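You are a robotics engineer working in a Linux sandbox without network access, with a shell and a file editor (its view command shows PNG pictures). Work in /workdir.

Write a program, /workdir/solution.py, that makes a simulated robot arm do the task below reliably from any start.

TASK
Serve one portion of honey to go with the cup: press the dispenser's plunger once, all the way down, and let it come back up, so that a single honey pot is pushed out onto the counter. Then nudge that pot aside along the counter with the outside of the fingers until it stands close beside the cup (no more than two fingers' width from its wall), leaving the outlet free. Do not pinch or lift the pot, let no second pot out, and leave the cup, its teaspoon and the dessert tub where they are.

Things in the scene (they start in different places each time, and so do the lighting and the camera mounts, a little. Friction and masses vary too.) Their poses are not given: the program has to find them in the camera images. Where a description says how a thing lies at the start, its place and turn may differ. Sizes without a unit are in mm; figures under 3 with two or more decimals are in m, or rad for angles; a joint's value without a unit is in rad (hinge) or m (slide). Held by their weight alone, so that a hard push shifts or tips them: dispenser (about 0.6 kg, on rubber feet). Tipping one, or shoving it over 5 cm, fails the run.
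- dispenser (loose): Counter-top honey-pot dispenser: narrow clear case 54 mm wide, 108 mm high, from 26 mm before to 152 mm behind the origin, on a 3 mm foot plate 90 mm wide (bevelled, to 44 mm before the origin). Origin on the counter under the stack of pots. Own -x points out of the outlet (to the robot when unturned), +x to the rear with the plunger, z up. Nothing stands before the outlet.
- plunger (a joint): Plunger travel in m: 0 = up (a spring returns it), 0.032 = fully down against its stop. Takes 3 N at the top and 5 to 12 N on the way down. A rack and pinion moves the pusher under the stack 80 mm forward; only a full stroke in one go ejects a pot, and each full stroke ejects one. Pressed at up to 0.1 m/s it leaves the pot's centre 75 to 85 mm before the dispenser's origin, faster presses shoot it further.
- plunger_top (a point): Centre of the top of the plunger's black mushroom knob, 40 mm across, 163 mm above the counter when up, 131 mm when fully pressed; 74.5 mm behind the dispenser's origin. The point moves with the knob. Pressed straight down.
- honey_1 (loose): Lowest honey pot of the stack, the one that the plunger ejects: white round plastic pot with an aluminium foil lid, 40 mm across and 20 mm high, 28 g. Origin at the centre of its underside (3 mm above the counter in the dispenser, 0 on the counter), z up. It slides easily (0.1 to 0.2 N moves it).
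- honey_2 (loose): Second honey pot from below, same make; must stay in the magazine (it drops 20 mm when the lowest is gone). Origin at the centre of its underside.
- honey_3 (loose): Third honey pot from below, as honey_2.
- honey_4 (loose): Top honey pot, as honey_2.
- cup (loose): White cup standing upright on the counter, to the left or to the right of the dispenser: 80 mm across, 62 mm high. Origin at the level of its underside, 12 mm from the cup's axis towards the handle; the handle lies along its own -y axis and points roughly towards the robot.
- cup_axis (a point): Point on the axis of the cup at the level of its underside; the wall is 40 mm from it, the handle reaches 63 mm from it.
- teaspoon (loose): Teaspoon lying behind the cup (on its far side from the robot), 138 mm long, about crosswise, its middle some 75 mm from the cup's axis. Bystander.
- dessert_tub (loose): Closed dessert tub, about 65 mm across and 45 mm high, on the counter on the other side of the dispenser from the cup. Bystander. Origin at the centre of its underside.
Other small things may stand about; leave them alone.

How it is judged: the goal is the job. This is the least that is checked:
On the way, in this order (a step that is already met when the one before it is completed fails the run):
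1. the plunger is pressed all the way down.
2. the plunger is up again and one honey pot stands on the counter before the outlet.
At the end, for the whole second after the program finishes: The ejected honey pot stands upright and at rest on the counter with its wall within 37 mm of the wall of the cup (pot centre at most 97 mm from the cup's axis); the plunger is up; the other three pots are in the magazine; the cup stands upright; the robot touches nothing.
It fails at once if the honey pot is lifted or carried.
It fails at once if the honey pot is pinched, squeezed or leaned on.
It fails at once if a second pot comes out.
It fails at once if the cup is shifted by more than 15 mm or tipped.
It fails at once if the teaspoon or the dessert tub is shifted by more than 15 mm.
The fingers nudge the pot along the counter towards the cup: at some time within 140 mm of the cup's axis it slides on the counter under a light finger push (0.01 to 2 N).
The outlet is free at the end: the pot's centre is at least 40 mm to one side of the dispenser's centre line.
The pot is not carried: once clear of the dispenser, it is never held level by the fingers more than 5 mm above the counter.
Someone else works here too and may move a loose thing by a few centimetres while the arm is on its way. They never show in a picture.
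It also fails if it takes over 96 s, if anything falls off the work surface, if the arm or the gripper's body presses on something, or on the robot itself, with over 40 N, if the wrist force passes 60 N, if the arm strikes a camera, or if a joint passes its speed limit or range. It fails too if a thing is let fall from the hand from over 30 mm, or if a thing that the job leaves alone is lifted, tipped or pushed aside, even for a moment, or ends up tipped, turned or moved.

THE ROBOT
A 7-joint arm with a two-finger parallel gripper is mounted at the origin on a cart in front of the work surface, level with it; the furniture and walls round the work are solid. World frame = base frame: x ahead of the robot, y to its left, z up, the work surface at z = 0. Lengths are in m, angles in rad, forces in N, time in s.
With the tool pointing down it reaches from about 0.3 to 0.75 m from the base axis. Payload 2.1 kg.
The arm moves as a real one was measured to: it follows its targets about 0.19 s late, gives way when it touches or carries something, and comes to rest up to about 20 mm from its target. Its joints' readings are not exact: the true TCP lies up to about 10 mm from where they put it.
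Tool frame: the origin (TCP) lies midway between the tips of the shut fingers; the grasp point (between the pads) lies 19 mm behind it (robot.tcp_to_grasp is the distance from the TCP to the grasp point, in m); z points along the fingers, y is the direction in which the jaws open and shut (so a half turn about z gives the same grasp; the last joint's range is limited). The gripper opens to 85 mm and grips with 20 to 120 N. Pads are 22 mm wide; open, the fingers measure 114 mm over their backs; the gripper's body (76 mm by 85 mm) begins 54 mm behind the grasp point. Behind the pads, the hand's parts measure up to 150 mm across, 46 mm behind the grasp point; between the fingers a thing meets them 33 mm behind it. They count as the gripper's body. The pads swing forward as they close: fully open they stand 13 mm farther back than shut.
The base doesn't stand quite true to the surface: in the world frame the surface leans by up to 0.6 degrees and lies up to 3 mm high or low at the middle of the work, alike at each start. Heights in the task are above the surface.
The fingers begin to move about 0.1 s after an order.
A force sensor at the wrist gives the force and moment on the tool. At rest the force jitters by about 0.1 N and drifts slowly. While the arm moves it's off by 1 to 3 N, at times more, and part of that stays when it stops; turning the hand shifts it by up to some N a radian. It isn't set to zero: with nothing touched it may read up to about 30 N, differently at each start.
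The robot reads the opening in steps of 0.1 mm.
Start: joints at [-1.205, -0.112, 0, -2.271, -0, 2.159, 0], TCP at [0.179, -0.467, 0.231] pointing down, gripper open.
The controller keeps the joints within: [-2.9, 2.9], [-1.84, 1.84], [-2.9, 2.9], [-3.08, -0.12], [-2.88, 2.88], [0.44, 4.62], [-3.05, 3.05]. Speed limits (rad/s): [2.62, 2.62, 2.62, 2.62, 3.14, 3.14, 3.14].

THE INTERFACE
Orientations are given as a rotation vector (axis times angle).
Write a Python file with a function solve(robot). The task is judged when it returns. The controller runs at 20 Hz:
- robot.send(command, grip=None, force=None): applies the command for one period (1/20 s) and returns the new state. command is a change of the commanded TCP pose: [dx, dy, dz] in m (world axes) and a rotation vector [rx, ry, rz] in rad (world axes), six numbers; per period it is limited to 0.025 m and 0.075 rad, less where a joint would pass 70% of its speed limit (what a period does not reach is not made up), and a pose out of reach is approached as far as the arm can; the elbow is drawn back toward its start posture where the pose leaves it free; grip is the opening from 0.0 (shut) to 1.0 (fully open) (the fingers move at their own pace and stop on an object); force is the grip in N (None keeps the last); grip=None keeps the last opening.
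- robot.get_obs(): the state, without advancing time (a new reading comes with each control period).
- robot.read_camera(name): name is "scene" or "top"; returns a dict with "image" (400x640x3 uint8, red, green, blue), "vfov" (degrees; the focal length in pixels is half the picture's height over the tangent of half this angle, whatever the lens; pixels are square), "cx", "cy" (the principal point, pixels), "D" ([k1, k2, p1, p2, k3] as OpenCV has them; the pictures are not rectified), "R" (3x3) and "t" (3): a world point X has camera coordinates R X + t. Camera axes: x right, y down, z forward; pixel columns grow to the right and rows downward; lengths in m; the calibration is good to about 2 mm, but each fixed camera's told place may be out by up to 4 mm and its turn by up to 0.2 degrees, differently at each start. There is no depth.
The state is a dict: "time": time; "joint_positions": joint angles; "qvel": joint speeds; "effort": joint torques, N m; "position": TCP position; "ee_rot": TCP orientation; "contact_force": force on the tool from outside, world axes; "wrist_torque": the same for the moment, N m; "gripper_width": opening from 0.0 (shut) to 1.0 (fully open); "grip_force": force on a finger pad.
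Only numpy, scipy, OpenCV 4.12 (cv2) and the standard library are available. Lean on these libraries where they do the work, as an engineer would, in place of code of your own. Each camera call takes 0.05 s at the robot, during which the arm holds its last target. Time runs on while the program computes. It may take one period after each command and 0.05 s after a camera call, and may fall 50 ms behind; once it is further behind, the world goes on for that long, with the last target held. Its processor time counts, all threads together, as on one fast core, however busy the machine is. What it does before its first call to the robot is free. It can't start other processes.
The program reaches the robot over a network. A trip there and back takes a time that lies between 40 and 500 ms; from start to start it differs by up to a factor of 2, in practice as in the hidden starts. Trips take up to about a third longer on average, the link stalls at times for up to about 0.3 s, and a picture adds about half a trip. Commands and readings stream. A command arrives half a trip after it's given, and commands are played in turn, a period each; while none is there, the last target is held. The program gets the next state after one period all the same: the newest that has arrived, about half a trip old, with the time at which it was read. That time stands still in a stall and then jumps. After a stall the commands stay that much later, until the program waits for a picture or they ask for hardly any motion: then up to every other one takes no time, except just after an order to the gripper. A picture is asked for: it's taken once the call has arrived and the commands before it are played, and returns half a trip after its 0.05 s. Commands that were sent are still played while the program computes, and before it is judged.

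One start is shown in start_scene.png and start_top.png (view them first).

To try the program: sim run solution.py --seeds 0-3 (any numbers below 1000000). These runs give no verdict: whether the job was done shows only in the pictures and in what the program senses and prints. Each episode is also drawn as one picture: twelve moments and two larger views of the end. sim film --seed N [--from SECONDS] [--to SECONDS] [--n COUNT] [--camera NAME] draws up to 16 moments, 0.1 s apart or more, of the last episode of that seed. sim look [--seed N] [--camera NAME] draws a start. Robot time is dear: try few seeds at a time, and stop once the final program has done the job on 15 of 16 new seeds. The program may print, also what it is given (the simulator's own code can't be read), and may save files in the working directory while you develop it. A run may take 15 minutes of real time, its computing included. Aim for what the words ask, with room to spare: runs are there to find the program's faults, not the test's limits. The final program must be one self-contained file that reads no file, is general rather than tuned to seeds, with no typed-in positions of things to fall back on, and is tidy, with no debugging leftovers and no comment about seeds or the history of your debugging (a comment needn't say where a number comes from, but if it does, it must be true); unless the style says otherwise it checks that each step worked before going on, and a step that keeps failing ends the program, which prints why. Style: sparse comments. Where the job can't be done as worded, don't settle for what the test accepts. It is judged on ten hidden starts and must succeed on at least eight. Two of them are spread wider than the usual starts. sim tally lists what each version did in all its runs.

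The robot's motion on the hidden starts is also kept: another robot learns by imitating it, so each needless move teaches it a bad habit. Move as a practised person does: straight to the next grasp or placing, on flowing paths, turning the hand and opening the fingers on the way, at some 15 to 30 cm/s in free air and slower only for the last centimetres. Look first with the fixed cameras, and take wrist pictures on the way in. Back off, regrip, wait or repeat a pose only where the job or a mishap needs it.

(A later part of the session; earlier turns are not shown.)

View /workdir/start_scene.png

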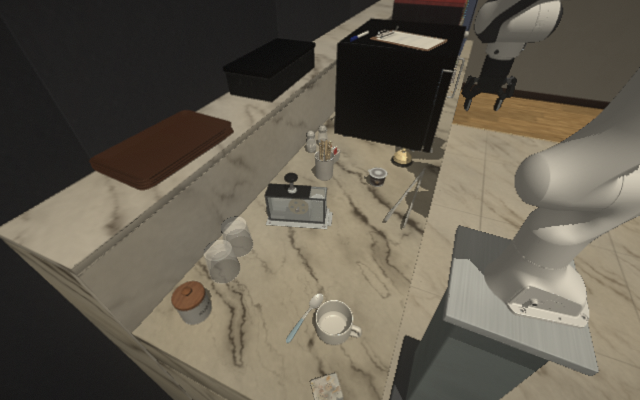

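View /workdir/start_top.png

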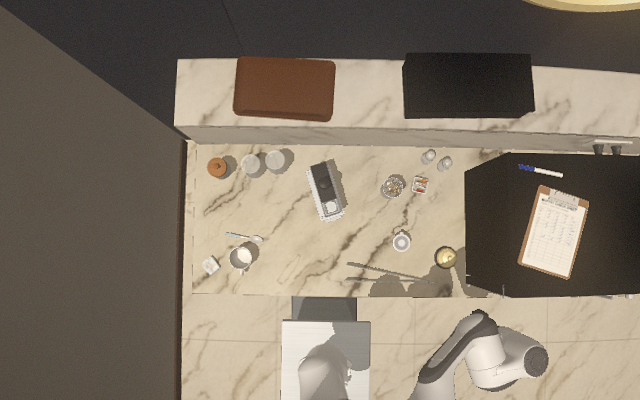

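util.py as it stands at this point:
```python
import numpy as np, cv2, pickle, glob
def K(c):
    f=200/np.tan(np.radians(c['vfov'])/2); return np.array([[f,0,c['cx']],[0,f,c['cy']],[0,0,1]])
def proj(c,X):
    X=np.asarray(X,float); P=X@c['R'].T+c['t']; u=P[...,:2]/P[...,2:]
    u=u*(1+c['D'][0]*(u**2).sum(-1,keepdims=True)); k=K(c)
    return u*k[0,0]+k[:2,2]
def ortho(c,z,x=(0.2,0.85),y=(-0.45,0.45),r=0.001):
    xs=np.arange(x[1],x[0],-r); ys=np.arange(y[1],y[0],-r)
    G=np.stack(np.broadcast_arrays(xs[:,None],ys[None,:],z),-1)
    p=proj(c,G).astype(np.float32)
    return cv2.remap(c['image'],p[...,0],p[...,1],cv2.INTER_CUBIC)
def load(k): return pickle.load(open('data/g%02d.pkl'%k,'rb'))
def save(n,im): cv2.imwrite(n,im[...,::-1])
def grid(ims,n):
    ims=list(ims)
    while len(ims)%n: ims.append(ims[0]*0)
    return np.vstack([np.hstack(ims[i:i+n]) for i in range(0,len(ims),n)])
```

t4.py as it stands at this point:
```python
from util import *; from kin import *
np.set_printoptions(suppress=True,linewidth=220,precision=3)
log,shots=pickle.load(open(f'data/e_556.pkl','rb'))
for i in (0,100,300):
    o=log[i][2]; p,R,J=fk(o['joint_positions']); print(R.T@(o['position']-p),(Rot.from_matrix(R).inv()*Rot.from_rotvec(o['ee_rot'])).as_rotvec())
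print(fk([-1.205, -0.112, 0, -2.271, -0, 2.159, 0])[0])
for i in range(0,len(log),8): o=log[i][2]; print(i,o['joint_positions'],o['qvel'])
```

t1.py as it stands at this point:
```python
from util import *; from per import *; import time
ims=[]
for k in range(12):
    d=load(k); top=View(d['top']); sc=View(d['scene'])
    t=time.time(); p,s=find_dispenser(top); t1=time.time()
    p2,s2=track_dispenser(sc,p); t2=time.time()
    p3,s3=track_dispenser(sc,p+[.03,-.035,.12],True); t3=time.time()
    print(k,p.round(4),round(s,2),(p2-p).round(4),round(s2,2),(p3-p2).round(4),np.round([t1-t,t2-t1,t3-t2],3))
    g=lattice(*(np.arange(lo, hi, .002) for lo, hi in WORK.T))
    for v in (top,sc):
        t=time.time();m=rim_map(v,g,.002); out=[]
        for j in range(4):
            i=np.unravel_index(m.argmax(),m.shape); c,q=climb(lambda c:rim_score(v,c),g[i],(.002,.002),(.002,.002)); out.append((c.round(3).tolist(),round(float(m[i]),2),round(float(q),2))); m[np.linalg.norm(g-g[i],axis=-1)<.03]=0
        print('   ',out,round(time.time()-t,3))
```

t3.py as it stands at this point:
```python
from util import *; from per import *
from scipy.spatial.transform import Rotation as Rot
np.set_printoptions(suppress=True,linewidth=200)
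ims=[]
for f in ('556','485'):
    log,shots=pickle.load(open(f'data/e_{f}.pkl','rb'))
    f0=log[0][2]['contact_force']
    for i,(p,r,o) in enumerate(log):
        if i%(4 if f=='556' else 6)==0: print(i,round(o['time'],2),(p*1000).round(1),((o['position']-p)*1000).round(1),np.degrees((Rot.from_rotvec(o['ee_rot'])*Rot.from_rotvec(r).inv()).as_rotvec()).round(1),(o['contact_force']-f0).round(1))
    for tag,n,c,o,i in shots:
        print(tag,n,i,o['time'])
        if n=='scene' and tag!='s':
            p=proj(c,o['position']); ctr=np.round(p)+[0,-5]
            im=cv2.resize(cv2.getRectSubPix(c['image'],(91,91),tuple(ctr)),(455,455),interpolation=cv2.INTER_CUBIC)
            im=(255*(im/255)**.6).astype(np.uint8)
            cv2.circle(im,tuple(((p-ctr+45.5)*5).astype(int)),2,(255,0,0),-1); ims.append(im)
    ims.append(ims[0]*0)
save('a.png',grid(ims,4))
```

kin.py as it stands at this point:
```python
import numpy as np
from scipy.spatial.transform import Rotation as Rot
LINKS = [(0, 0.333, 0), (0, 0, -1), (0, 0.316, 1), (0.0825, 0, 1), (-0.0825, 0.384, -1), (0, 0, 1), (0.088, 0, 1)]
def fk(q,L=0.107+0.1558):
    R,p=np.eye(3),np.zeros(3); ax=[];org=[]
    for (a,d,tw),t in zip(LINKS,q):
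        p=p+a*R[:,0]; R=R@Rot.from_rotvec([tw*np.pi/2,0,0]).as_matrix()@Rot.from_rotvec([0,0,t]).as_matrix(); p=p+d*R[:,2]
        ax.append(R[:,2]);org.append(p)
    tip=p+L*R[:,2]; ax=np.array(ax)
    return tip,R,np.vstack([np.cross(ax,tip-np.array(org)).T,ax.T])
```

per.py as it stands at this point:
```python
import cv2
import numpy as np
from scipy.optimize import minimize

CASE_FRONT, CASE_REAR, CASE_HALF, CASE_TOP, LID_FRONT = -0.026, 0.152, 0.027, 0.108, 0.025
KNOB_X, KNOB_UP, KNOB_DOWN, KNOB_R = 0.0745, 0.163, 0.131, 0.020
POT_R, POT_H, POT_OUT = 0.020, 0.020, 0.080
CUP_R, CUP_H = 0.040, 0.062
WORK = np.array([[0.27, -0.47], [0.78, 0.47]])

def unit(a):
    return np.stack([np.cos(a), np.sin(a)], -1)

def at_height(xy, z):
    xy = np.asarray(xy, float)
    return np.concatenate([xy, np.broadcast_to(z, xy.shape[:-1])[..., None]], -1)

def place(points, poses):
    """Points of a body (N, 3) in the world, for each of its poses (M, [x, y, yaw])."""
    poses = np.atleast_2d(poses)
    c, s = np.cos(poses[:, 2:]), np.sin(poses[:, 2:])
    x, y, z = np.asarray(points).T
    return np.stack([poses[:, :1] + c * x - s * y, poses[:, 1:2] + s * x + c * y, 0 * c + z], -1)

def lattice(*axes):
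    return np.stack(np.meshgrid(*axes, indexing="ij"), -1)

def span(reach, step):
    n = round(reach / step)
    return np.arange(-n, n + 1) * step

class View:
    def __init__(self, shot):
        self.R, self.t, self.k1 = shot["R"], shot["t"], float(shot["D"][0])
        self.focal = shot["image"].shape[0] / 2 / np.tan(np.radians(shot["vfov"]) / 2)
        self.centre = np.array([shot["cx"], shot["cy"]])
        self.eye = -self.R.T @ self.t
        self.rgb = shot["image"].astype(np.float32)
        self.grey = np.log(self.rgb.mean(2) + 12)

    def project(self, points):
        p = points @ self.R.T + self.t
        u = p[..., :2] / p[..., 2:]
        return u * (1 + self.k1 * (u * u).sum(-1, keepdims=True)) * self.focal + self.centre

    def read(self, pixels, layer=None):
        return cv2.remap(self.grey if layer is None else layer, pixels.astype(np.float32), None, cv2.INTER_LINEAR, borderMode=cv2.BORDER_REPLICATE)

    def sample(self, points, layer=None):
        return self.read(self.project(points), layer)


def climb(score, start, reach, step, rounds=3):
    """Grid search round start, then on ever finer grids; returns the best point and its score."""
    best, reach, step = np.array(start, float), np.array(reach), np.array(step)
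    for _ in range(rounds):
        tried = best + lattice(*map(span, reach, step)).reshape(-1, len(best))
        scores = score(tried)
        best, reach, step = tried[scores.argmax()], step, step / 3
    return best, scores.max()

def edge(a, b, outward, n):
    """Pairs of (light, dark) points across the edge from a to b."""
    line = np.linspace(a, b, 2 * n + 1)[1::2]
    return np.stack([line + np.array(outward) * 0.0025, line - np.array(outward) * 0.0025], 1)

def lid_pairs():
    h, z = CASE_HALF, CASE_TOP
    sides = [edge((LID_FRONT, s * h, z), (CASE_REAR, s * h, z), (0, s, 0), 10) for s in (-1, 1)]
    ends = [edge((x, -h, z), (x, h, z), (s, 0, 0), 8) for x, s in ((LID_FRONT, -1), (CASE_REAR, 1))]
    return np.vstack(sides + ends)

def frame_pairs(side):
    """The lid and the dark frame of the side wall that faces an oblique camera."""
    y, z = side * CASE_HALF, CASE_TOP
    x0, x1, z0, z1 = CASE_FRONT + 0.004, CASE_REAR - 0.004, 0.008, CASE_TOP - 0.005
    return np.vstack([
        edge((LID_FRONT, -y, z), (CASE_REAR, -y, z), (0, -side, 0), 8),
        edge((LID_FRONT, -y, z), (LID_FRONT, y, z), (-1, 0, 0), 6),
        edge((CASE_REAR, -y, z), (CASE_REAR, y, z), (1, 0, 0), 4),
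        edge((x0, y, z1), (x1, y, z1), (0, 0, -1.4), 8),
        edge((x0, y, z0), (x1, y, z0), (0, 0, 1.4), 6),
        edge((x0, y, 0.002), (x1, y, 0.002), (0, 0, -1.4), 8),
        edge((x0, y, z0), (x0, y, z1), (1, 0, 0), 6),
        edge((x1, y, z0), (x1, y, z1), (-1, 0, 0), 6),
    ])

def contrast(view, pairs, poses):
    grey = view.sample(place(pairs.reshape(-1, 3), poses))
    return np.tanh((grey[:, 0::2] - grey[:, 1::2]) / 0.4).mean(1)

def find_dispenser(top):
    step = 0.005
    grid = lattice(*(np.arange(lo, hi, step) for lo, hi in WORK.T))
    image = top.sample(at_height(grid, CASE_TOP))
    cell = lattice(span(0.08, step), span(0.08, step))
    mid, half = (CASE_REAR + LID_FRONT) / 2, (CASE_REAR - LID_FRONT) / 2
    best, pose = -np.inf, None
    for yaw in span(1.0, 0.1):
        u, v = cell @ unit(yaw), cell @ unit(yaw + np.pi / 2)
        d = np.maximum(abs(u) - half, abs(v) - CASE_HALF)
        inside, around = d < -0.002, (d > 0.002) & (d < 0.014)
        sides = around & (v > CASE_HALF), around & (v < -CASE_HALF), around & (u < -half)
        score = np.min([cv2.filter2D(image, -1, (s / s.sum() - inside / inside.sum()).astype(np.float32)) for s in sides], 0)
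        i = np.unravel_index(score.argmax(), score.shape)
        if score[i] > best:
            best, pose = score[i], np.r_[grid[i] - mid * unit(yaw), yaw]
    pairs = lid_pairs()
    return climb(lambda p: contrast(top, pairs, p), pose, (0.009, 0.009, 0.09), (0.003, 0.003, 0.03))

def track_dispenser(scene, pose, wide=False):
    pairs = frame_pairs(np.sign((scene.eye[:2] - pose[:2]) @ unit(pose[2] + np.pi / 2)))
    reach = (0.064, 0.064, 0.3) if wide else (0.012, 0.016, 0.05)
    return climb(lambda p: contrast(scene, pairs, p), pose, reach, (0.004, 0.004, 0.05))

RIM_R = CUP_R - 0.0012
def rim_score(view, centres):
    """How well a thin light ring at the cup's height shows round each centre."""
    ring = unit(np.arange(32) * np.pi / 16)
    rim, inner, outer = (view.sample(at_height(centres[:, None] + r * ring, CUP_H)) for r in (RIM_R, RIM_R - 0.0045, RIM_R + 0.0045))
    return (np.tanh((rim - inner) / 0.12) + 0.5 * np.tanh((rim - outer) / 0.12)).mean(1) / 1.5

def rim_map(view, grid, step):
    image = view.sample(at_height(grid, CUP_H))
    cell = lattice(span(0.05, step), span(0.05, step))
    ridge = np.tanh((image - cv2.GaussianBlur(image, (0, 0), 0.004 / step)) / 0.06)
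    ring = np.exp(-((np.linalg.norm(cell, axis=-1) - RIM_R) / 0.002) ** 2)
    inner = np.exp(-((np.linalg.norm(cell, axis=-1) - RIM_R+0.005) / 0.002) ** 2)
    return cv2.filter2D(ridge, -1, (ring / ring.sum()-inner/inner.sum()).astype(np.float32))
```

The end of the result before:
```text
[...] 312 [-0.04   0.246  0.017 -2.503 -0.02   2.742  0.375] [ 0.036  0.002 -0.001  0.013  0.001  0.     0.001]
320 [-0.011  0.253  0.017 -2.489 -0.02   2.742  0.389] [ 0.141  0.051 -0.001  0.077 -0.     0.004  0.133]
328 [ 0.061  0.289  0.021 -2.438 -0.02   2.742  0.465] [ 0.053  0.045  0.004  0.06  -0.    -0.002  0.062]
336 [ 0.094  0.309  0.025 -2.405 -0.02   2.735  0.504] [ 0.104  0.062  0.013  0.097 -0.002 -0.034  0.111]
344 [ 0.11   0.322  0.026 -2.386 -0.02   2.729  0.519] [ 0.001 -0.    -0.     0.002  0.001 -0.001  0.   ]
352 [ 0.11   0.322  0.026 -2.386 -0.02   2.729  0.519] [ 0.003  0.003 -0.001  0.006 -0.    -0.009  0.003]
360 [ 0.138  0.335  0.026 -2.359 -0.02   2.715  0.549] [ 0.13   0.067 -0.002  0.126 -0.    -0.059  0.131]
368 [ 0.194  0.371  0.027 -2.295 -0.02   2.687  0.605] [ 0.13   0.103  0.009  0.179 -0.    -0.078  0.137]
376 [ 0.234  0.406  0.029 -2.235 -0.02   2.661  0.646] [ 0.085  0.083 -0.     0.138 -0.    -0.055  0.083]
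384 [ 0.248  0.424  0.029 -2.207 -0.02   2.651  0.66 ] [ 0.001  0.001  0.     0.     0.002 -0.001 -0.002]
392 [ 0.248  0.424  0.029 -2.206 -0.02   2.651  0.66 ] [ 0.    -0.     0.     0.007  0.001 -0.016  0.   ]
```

```bash
cd /workdir; sed -i 's/L=0.107+0.1558/L=0.2808/' kin.py; cat > t4.py <<'E'
from util import *; from kin import *
np.set_printoptions(suppress=True,linewidth=220,precision=1)
for f in ('556','485'):
  log,shots=pickle.load(open(f'data/e_{f}.pkl','rb'))
  o=log[0][2]; p0=fk([-1.205, -0.112, 0, -2.271, -0, 2.159, 0])[0]; off=p0-o['position']; print(off*1000)
  for tag,n,c,o,i in shots[2:]:
    if n=='top': continue
    o=log[min(i+1,len(log)-1)][2]; p,r,_=log[i-1]
    _,_,J=fk(o['joint_positions'])
    e=np.r_[o['position']-p-off,(Rot.from_rotvec(o['ee_rot'])*(Rot.from_rotvec(r)*Rot.from_rotvec(log[0][2]['ee_rot']).inv()*Rot.from_matrix(fk([-1.205, -0.112, 0, -2.271, -0, 2.159, 0])[1])).inv()).as_rotvec()]
    print(tag,e*1000,np.linalg.solve(J[:,[0,1,3,4,5,6]],e)*1000, np.sign(o['joint_positions']-log[i-4][2]['joint_positions'])[[0,1,3,4,5,6]])
E
python3 t4.py
```

```text
[ 0.1 -0.3  3.1]
hover [  1.8  -2.6  -7.6  -9.9 -12.7   4. ] [ -1.6   4.8 -17.2 -14.9  34.3   4.1] [ 1.  1.  1.  1. -1. -1.]
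down [  2.5  -1.9  42.2 -12.6  -2.8  -8.6] [  1.9 -55.7  34.7 -11.  -87.5  15.8] [ 1. -1. -1.  1.  1. -1.]
up [  5.2  -2.7  -4.9 -13.7 -13.6  -9.9] [  0.6  10.8  -1.2 -17.1  25.6  20.1] [ 1. -1.  1.  1. -1. -1.]
beside [-5.4 -0.5 -2.4 -0.9 14.8 -1.4] [ -1.1   0.9  -3.6  -2.8 -10.3   2.8] [ 1.  1.  1. -1.  1. -1.]
push [ -0.7  -2.   -2.9   5.2 -14.4  15.8] [ -4.6   1.2 -16.2   7.7  32.4 -27.3] [ 1.  1.  1. -1. -1.  1.]
push [ -0.6  -1.8  -3.2  10.1 -12.9  14.6] [ -4.4   0.  -17.8  12.9  33.  -30.2] [ 1.  1.  1.  1. -1.  1.]
end [  8.5  16.7 -97.6   7.8  -7.6  14. ] [ 20.7 246.9  64.3  -8.7 191.9  13.3] [ 1. -1.  1.  1. -1. -1.]
[ 0.1 -0.3  3.1]
hover [-1.8  0.  -5.8  4.9 -2.3  9.6] [ -2.5   1.3 -15.1   5.8  18.2 -15.3] [ 1. -1.  1. -1.  1.  1.]
down [ 0.3 -1.1 36.5 -5.4  3.7 10.8] [  0.5 -57.5  29.1  -2.2 -89.7  -9.6] [ 1. -1. -1.  1.  1.  1.]
up [  5.   -3.7  -5.1 -13.4 -11.6   7.7] [ -1.1  12.8  -0.7 -16.3  26.2   1.3] [ 1. -1.  1.  1. -1.  1.]
beside [-5.2 -1.1 -2.3  5.7 15.7 12.2] [ -2.    1.1  -3.   20.7 -11.  -33.7] [ 1.  1.  1. -1.  1.  1.]
push [ 2.6  1.3 -8.  -4.1 23.2 -6.8] [  4.9  37.2  30.6 -14.7 -16.4  25.8] [-1. -1. -1.  1.  1. -1.]
push [ 2.4 -0.5 -7.8 -1.7 24.7 -6.6] [  2.7  37.2  30.6 -20.7 -16.5  29.3] [-1. -1. -1.  1.  1. -1.]
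end [  4.4 -13.3 -74.    2.4   8.4   7.2] [-19.  260.5  40.5  44.1 210.7 -66.8] [-1. -1. -1.  1. -1.  1.]
```

```bash
cd /workdir; cat >> t4.py <<'E'
print()
np.set_printoptions(precision=2)
for kx in (400,750):
 for f in ('556','485'):
  log,shots=pickle.load(open(f'data/e_{f}.pkl','rb'))
  for tag,n,c,o,i in shots[2:]:
    if n=='top' or tag=='end': continue
    o=log[min(i+1,len(log)-1)][2]; p,r,_=log[i-1]
    _,_,J=fk(o['joint_positions']); J=J[:,[0,1,3,4,5,6]]
    e=np.r_[o['position']-p-off,(Rot.from_rotvec(o['ee_rot'])*(Rot.from_rotvec(r)*Rot.from_rotvec(log[0][2]['ee_rot']).inv()*Rot.from_matrix(fk([-1.205, -0.112, 0, -2.271, -0, 2.159, 0])[1])).inv()).as_rotvec()]
    Jf=fk(o['joint_positions'],.107)[2][:,[0,1,3,4,5,6]]
    dq=np.linalg.solve(J,e)
    Kk=Jf.T@np.diag([kx]*3+[15]*3)@Jf+np.diag([40,30,25,35,25,10])
    print(kx,tag,Kk@dq, np.sign(o['joint_positions']-log[i-4][2]['joint_positions'])[[0,1,3,4,5,6]], J.T@np.r_[-8.5,0,27,0,0,0] if tag=='down' else '')
E
python3 t4.py | tail -24
```

```text
400 hover [-0.22  1.79 -1.67 -0.7   0.75 -0.02] [ 1.  1.  1.  1. -1. -1.] 
400 down [  0.03 -12.31   8.52  -0.45  -0.55   0.29] [ 1. -1. -1.  1.  1. -1.] [ -0.21 -15.26   7.89  -0.08   0.07   0.  ]
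400 up [-0.18  1.4  -0.46 -0.69  0.78  0.35] [ 1. -1.  1.  1. -1. -1.] 
400 beside [-0.15  0.86 -1.09 -0.08 -0.68  0.05] [ 1.  1.  1. -1.  1. -1.] 
400 push [-0.45  0.61 -1.16  0.11  0.78 -0.51] [ 1.  1.  1. -1. -1.  1.] 
400 push [-0.55  0.71 -1.25  0.33  0.78 -0.52] [ 1.  1.  1.  1. -1.  1.] 
400 hover [-0.2   1.25 -1.61  0.17  0.19 -0.3 ] [ 1. -1.  1. -1.  1.  1.] 
400 down [ 0.16 -9.85  6.92 -0.25 -0.96 -0.26] [ 1. -1. -1.  1.  1.  1.] [ -0.44 -13.47   7.19  -0.11   0.02  -0.  ]
400 up [-0.18  1.39 -0.41 -0.8   0.79 -0.1 ] [ 1. -1.  1.  1. -1.  1.] 
400 beside [-0.21  0.81 -1.04  0.63 -0.7  -0.52] [ 1.  1.  1. -1.  1.  1.] 
400 push [ 0.52  2.4   0.67 -0.5  -0.75  0.36] [-1. -1. -1.  1.  1. -1.] 
400 push [ 0.31  2.33  0.72 -0.71 -0.75  0.39] [-1. -1. -1.  1.  1. -1.] 
750 hover [-0.41  3.42 -2.91 -0.71  0.49 -0.02] [ 1.  1.  1.  1. -1. -1.] 
750 down [  0.1  -21.56  15.18  -0.45   0.84   0.29] [ 1. -1. -1.  1.  1. -1.] [ -0.21 -15.26   7.89  -0.08   0.07   0.  ]
750 up [-0.23  2.53 -1.02 -0.69  0.73  0.35] [ 1. -1.  1.  1. -1. -1.] 
750 beside [-0.22  1.4  -1.78 -0.07 -0.86  0.05] [ 1.  1.  1. -1.  1. -1.] 
750 push [-0.89  1.31 -2.01  0.14  0.55 -0.51] [ 1.  1.  1. -1. -1.  1.] 
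750 push [-1.07  1.52 -2.16  0.36  0.54 -0.52] [ 1.  1.  1.  1. -1.  1.] 
750 hover [-0.4   2.33 -2.71  0.15 -0.07 -0.3 ] [ 1. -1.  1. -1.  1.  1.] 
750 down [  0.14 -17.    12.39  -0.25   0.2   -0.26] [ 1. -1. -1.  1.  1.  1.] [ -0.44 -13.47   7.19  -0.11   0.02  -0.  ]
750 up [-0.39  2.44 -0.93 -0.81  0.74 -0.1 ] [ 1. -1.  1.  1. -1.  1.] 
750 beside [-0.48  1.29 -1.69  0.65 -0.87 -0.52] [ 1.  1.  1. -1.  1.  1.] 
750 push [ 0.9   3.22  0.89 -0.55 -0.75  0.36] [-1. -1. -1.  1.  1. -1.] 
750 push [ 0.56  3.08  0.99 -0.75 -0.74  0.39] [-1. -1. -1.  1.  1. -1.]
```

```bash
cd /workdir; cat > t5.py <<'E'
from util import *; from per import *
from scipy.spatial.transform import Rotation as Rot
ims=[]
for f in ('556','485'):
    log,shots=pickle.load(open(f'data/e_{f}.pkl','rb'))
    pots=[s[3]['position'] for s in shots if s[1]=='scene']
    for tag,n,c,o,i in shots:
        if n=='scene' and tag in('up','beside','push') or (n=='top' and tag=='end'):
            X=o['position'] if tag not in ('up','end') else pots[4] if tag=='up' else pots[6]
            p=proj(c,X); ctr=np.round(p)
            raw=cv2.getRectSubPix(c['image'],(47,47),tuple(ctr))
            im=cv2.resize(raw,(376,376),interpolation=cv2.INTER_NEAREST); im=(255*(im/255)**.6).astype(np.uint8)
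            l=np.log(raw+12.); ch=l[...,2]-l[...,0]
            ch=cv2.resize(cv2.applyColorMap(((ch+.3)*600+50).clip(0,255).astype(np.uint8),cv2.COLORMAP_TURBO)[...,::-1],(376,376),interpolation=cv2.INTER_NEAREST)
            if tag in('beside','push'):
                R=Rot.from_rotvec(o['ee_rot']).as_matrix()
                B=lattice([-.011,.011],[-.0075,.0075],[0,-.037]).reshape(-1,3)@R.T+X
                q=((proj(c,B)-ctr+23.5)*8).astype(np.int32); cv2.polylines(im,[cv2.convexHull(q)],True,(255,0,0))
            ims.append(np.vstack([im,ch]))
save('a.png',grid(ims,5))
E
python3 t5.py
```

View /workdir/a.png

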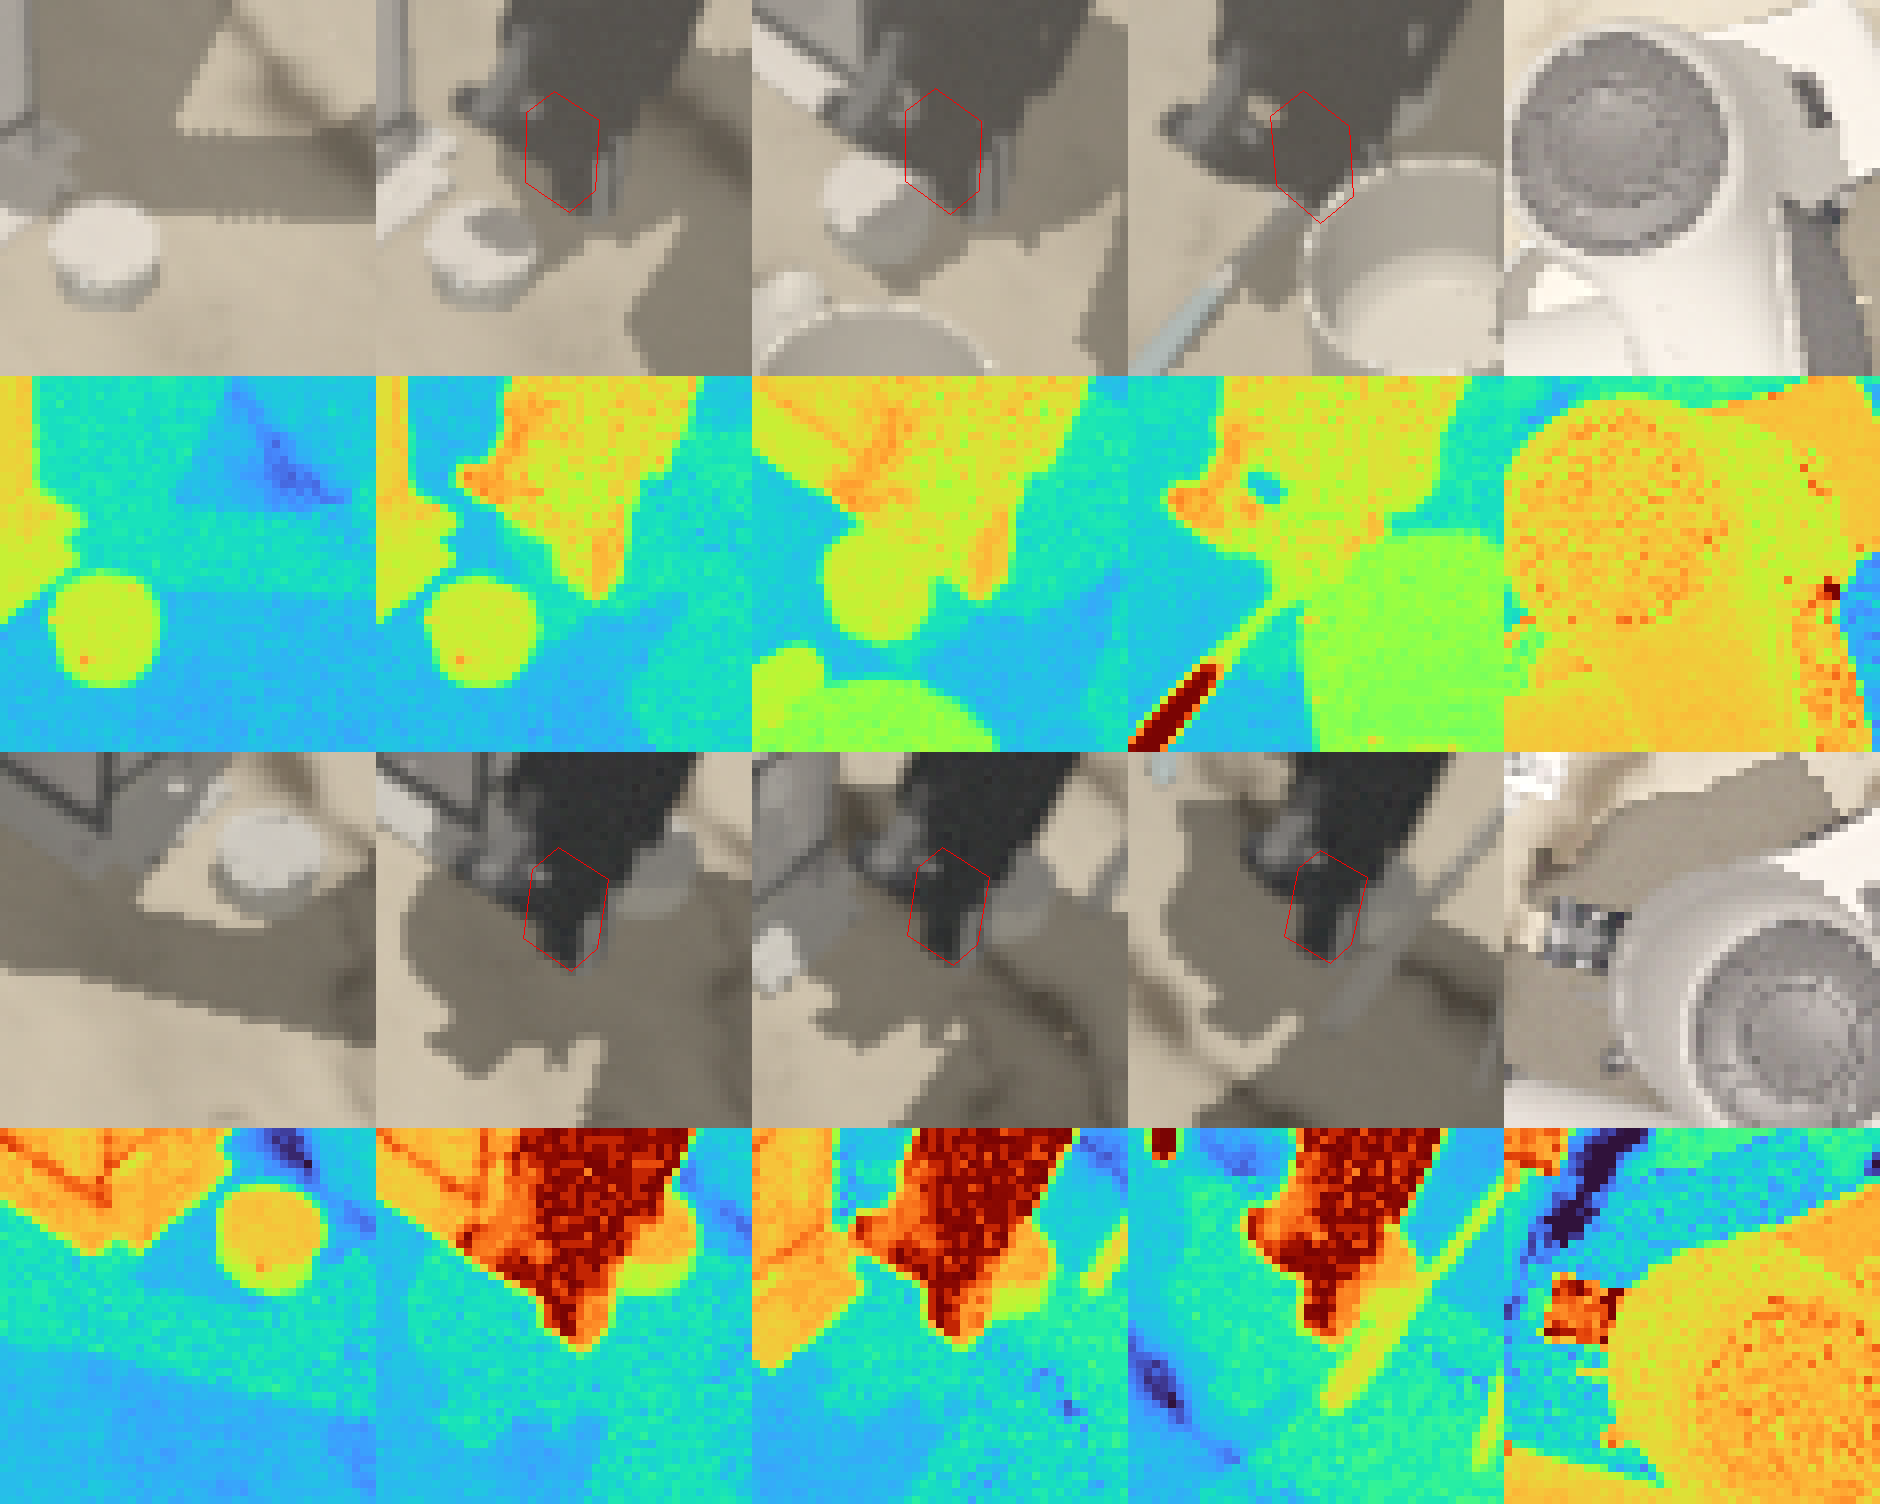

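```bash
cd /workdir; python3 - <<'E'
s=open('per.py').read()
s=s[:s.index('def edge(')]
s=s.replace('''        self.rgb = shot["image"].astype(np.float32)
        self.grey = np.log(self.rgb.mean(2) + 12)
''','''        self.rgb = rgb = shot["image"].astype(np.float32)
        rgb = rgb + 12
        self.grey = np.log(rgb.mean(2))
        # White, grey and black things are bluer than the tan counter, in light and shade alike.
        self.blue = np.log(rgb[..., 2] / rgb[..., 0])
''').replace('-0.026, 0.152, 0.027, 0.108, 0.025','-0.026, 0.1525, 0.027, 0.108, 0.0245')
s+='''
def edge(a, b, outward, n):
    """Points on the edge from a to b, each with the direction from its dark to its light side."""
    line = np.linspace(a, b, 2 * n + 1)[1::2]
    return np.stack([line, np.broadcast_to(outward, line.shape)], 1)

def lid_edges():
    h, z = CASE_HALF, CASE_TOP
    sides = [edge((LID_FRONT, s * h, z), (CASE_REAR, s * h, z), (0, s, 0), 24) for s in (-1, 1)]
    ends = [edge((x, -h, z), (x, h, z), (s, 0, 0), 10) for x, s in ((LID_FRONT, -1), (CASE_REAR, 1))]
    return np.vstack(sides + ends)

def frame_edges(side):
    """The lid and the dark frame of the side wall that faces an oblique camera."""
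    y, z = side * CASE_HALF, CASE_TOP
    x0, x1, z0, z1 = CASE_FRONT + 0.004, CASE_REAR - 0.004, 0.008, CASE_TOP - 0.005
    return np.vstack([
        edge((LID_FRONT, -y, z), (CASE_REAR, -y, z), (0, -side * 1.4, 0), 12),
        edge((LID_FRONT, -y, z), (LID_FRONT, y, z), (-1, 0, 0), 8),
        edge((CASE_REAR, -y, z), (CASE_REAR, y, z), (1, 0, 0), 6),
        edge((x0, y, z1), (x1, y, z1), (0, 0, -1.4), 16),
        edge((x0, y, z0), (x1, y, z0), (0, 0, 1.4), 12),
        edge((x0, y, 0.002), (x1, y, 0.002), (0, 0, -1.4), 12),
        edge((x0, y, z0), (x0, y, z1), (1, 0, 0), 10),
        edge((x1, y, z0), (x1, y, z1), (-1, 0, 0), 10),
    ])

def contrast(view, edges, poses, gap, scale):
    light, dark = (view.sample(place(edges[:, 0] + s * gap * edges[:, 1], poses)) for s in (1, -1))
    return np.tanh((light - dark) / scale).mean(1)

def fit_dispenser(view, edges, pose, reach):
    pose, score = climb(lambda p: contrast(view, edges[::2], p, 0.0025, 0.4), pose, reach, (0.004, 0.004, 0.05), 2)
    pose, _ = climb(lambda p: contrast(view, edges, p, G, SC), pose, (0.003, 0.004, 0.06), (0.001, 0.001, 0.012), 2)
    return pose, score
G,SC=.0015,1.0
def find_dispenser(top):
    step = 0.005
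    grid = lattice(*(np.arange(lo, hi, step) for lo, hi in WORK.T))
    image = top.sample(at_height(grid, CASE_TOP))
    cell = lattice(span(0.08, step), span(0.08, step))
    mid, half = (CASE_REAR + LID_FRONT) / 2, (CASE_REAR - LID_FRONT) / 2
    best, pose = -np.inf, None
    for yaw in span(1.0, 0.125):
        u, v = cell @ unit(yaw), cell @ unit(yaw + np.pi / 2)
        d = np.maximum(abs(u) - half, abs(v) - CASE_HALF)
        inside, around = d < -0.002, (d > 0.002) & (d < 0.014)
        sides = around & (v > CASE_HALF), around & (v < -CASE_HALF), around & (u < -half)
        kernels = [(s / s.sum() - inside / inside.sum()).astype(np.float32) for s in sides]
        score = np.min([cv2.filter2D(image, -1, k) for k in kernels], 0)
        i = np.unravel_index(score.argmax(), score.shape)
        if score[i] > best:
            best, pose = score[i], np.r_[grid[i] - mid * unit(yaw), yaw]
    return fit_dispenser(top, lid_edges(), pose, (0.008, 0.012, 0.1))

def track_dispenser(scene, pose, wide=False):
    edges = frame_edges(np.sign((scene.eye[:2] - pose[:2]) @ unit(pose[2] + np.pi / 2)))
    reach = (0.064, 0.064, 0.3) if wide else (0.012, 0.016, 0.05)
    return fit_dispenser(scene, edges, pose, reach)
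'''
open('per.py','w').write(s)
E
cat > t1.py <<'E'
from util import *; from per import *; import time, per
np.set_printoptions(suppress=True,linewidth=220,precision=4)
for per.G,per.SC in ((.0025,.4),(.0015,1),(.002,2),(.001,1)):
  E=[]
  for k in range(12):
    d=load(k); top=View(d['top']); sc=View(d['scene'])
    p,s=find_dispenser(top); p2,s2=track_dispenser(sc,p); p3,s3=track_dispenser(sc,p+[.03,-.035,.12],True)
    kn=lambda p:p[:2]+KNOB_X*unit(p[2])
    E.append(np.r_[kn(p2)-kn(p),p2[2]-p[2],p3-p2,s,s2,s3,p[2]])
  E=np.array(E); print(per.G,per.SC,E.mean(0),E.std(0))
  if per.G==.0015: print(E)
E
python3 t1.py
```

```text
0.0025 0.4 [ 0.0007 -0.0025 -0.0344 -0.      0.002  -0.0193  0.871   0.4984  0.5002 -0.0196] [0.0058 0.0022 0.0377 0.0007 0.0042 0.0404 0.1159 0.0553 0.0535 0.2547]
0.0015 1 [ 0.0003 -0.0015 -0.0284  0.0002  0.002  -0.0243  0.871   0.4953  0.5008 -0.0183] [0.0055 0.0022 0.0384 0.0007 0.0036 0.0435 0.1159 0.0513 0.0563 0.2561]
[[-0.0069  0.005  -0.0627  0.     -0.      0.0027  0.9479  0.5586  0.5598  0.1203]
 [ 0.0029 -0.0026 -0.058   0.     -0.     -0.0007  0.9553  0.5407  0.5477 -0.1463]
 [-0.008  -0.0018 -0.046   0.      0.0003 -0.0007  0.9544  0.4757  0.4827 -0.3623]
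 [ 0.0027 -0.0002 -0.0587  0.0003 -0.0003 -0.0007  0.848   0.5266  0.5299 -0.2793]
 [ 0.0061 -0.0029  0.0333 -0.001   0.011  -0.1253  0.857   0.4803  0.4861  0.1993]
 [ 0.0054 -0.0034 -0.046   0.     -0.0003  0.0033  0.9398  0.4341  0.4322 -0.1663]
 [ 0.0066 -0.0024  0.026   0.0007  0.006  -0.074   0.5361  0.5124  0.5498  0.1703]
 [-0.0041 -0.002  -0.0713  0.      0.0003 -0.0007  0.7787  0.4478  0.4477 -0.0543]
 [-0.0082 -0.0012  0.0293  0.002   0.007  -0.0927  0.9042  0.4787  0.4935  0.0783]
 [ 0.005  -0.0004  0.0087  0.      0.0007 -0.0047  0.9051  0.4427  0.4397  0.5373]
 [-0.0014 -0.0038 -0.046   0.      0.     -0.0013  0.8451  0.442   0.4297 -0.3837]
 [ 0.0035 -0.0024 -0.05    0.0003 -0.0003  0.0033  0.9809  0.6037  0.6113  0.067 ]]
0.002 2 [ 0.0002 -0.0014 -0.0284  0.0001  0.0024 -0.0273  0.871   0.496   0.5007 -0.0186] [0.0054 0.0022 0.0401 0.0004 0.0043 0.0481 0.1159 0.0521 0.0562 0.2557]
0.001 1 [ 0.0005 -0.0014 -0.0318  0.0001  0.0022 -0.0248  0.871   0.4971  0.5006 -0.0163] [0.0057 0.0024 0.0372 0.0004 0.0038 0.0431 0.1159 0.0522 0.0556 0.2555]
```

```bash
cd /workdir; cat > t6.py <<'E'
from util import *; from per import *; import time, per
np.set_printoptions(suppress=True,linewidth=220,precision=1)
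e=frame_edges(1); cuts=np.cumsum([12,8,6,16,12,12,10,10])[:-1]
ims=[]
for k in range(12):
    d=load(k); top=View(d['top']); sc=View(d['scene'])
    p,s=find_dispenser(top)
    p2,_=climb(lambda q:contrast(sc,e[:42],q,.0015,1),p,(.012,.012,0),(.001,.001,1e-5),2)
    offs=span(.008,.0005); row=[]
    for g in np.split(e,cuts):
        pr=[contrast(sc,np.stack([g[:,0]+o*g[:,1]/np.linalg.norm(g[0,1]),g[:,1]],1),p2,.0015,1)[0] for o in offs]
        row.append(offs[np.argmax(pr)]*1000)
    print(k,np.array(row))
    g=lattice(np.arange(.18,-.03,-.0005),np.arange(.18,-.06,-.0005))
    pts=np.stack([g[...,1],0*g[...,0]+.027,g[...,0]],-1)
    ims.append(sc.sample(place(pts.reshape(-1,3),p2).reshape(pts.shape),sc.rgb)*1.4)
im=np.mean(ims,0).clip(0,255).astype(np.uint8); im=cv2.resize(im,None,fx=2,fy=2)
for x in (-.022,.0245,.1485): im[::6,int((.18-x)/.00025)]=(0,255,0)
for z in (0.002,.008,.103): im[int((.18-z)/.00025),::6]=(0,255,0)
save('a.png',im)
E
python3 t6.py
```

View /workdir/a.png

```text
0 [-0.5 -0.5 -1.5 -0.5  7.  -4.   5.5  5. ]
1 [-0.5 -0.5 -0.5 -1.   8.  -5.   5.   7. ]
2 [ 0.  -0.5  0.   0.5  8.  -6.   5.5  6.5]
3 [ 0.5  0.  -0.5  0.   8.  -5.5  4.5  7. ]
4 [ 0.   0.  -0.5  0.   8.  -5.   5.   3.5]
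5 [ 1.   0.   1.   0.5  8.  -6.   4.5  5.5]
6 [ 0.5  0.   0.   0.   7.5 -2.5  5.5  3.5]
7 [ 1.   1.  -0.5  0.   8.  -5.   6.5  6.5]
8 [ 0.   0.  -0.5  0.   8.  -6.   5.5  4. ]
9 [ 1.5  0.5  1.   0.5  8.  -5.   5.5  3. ]
10 [ 1.   0.5  0.5  0.5  8.  -4.   5.5  6. ]
11 [-0.5  0.  -1.5 -0.5  8.  -5.   3.5  5. ]
```

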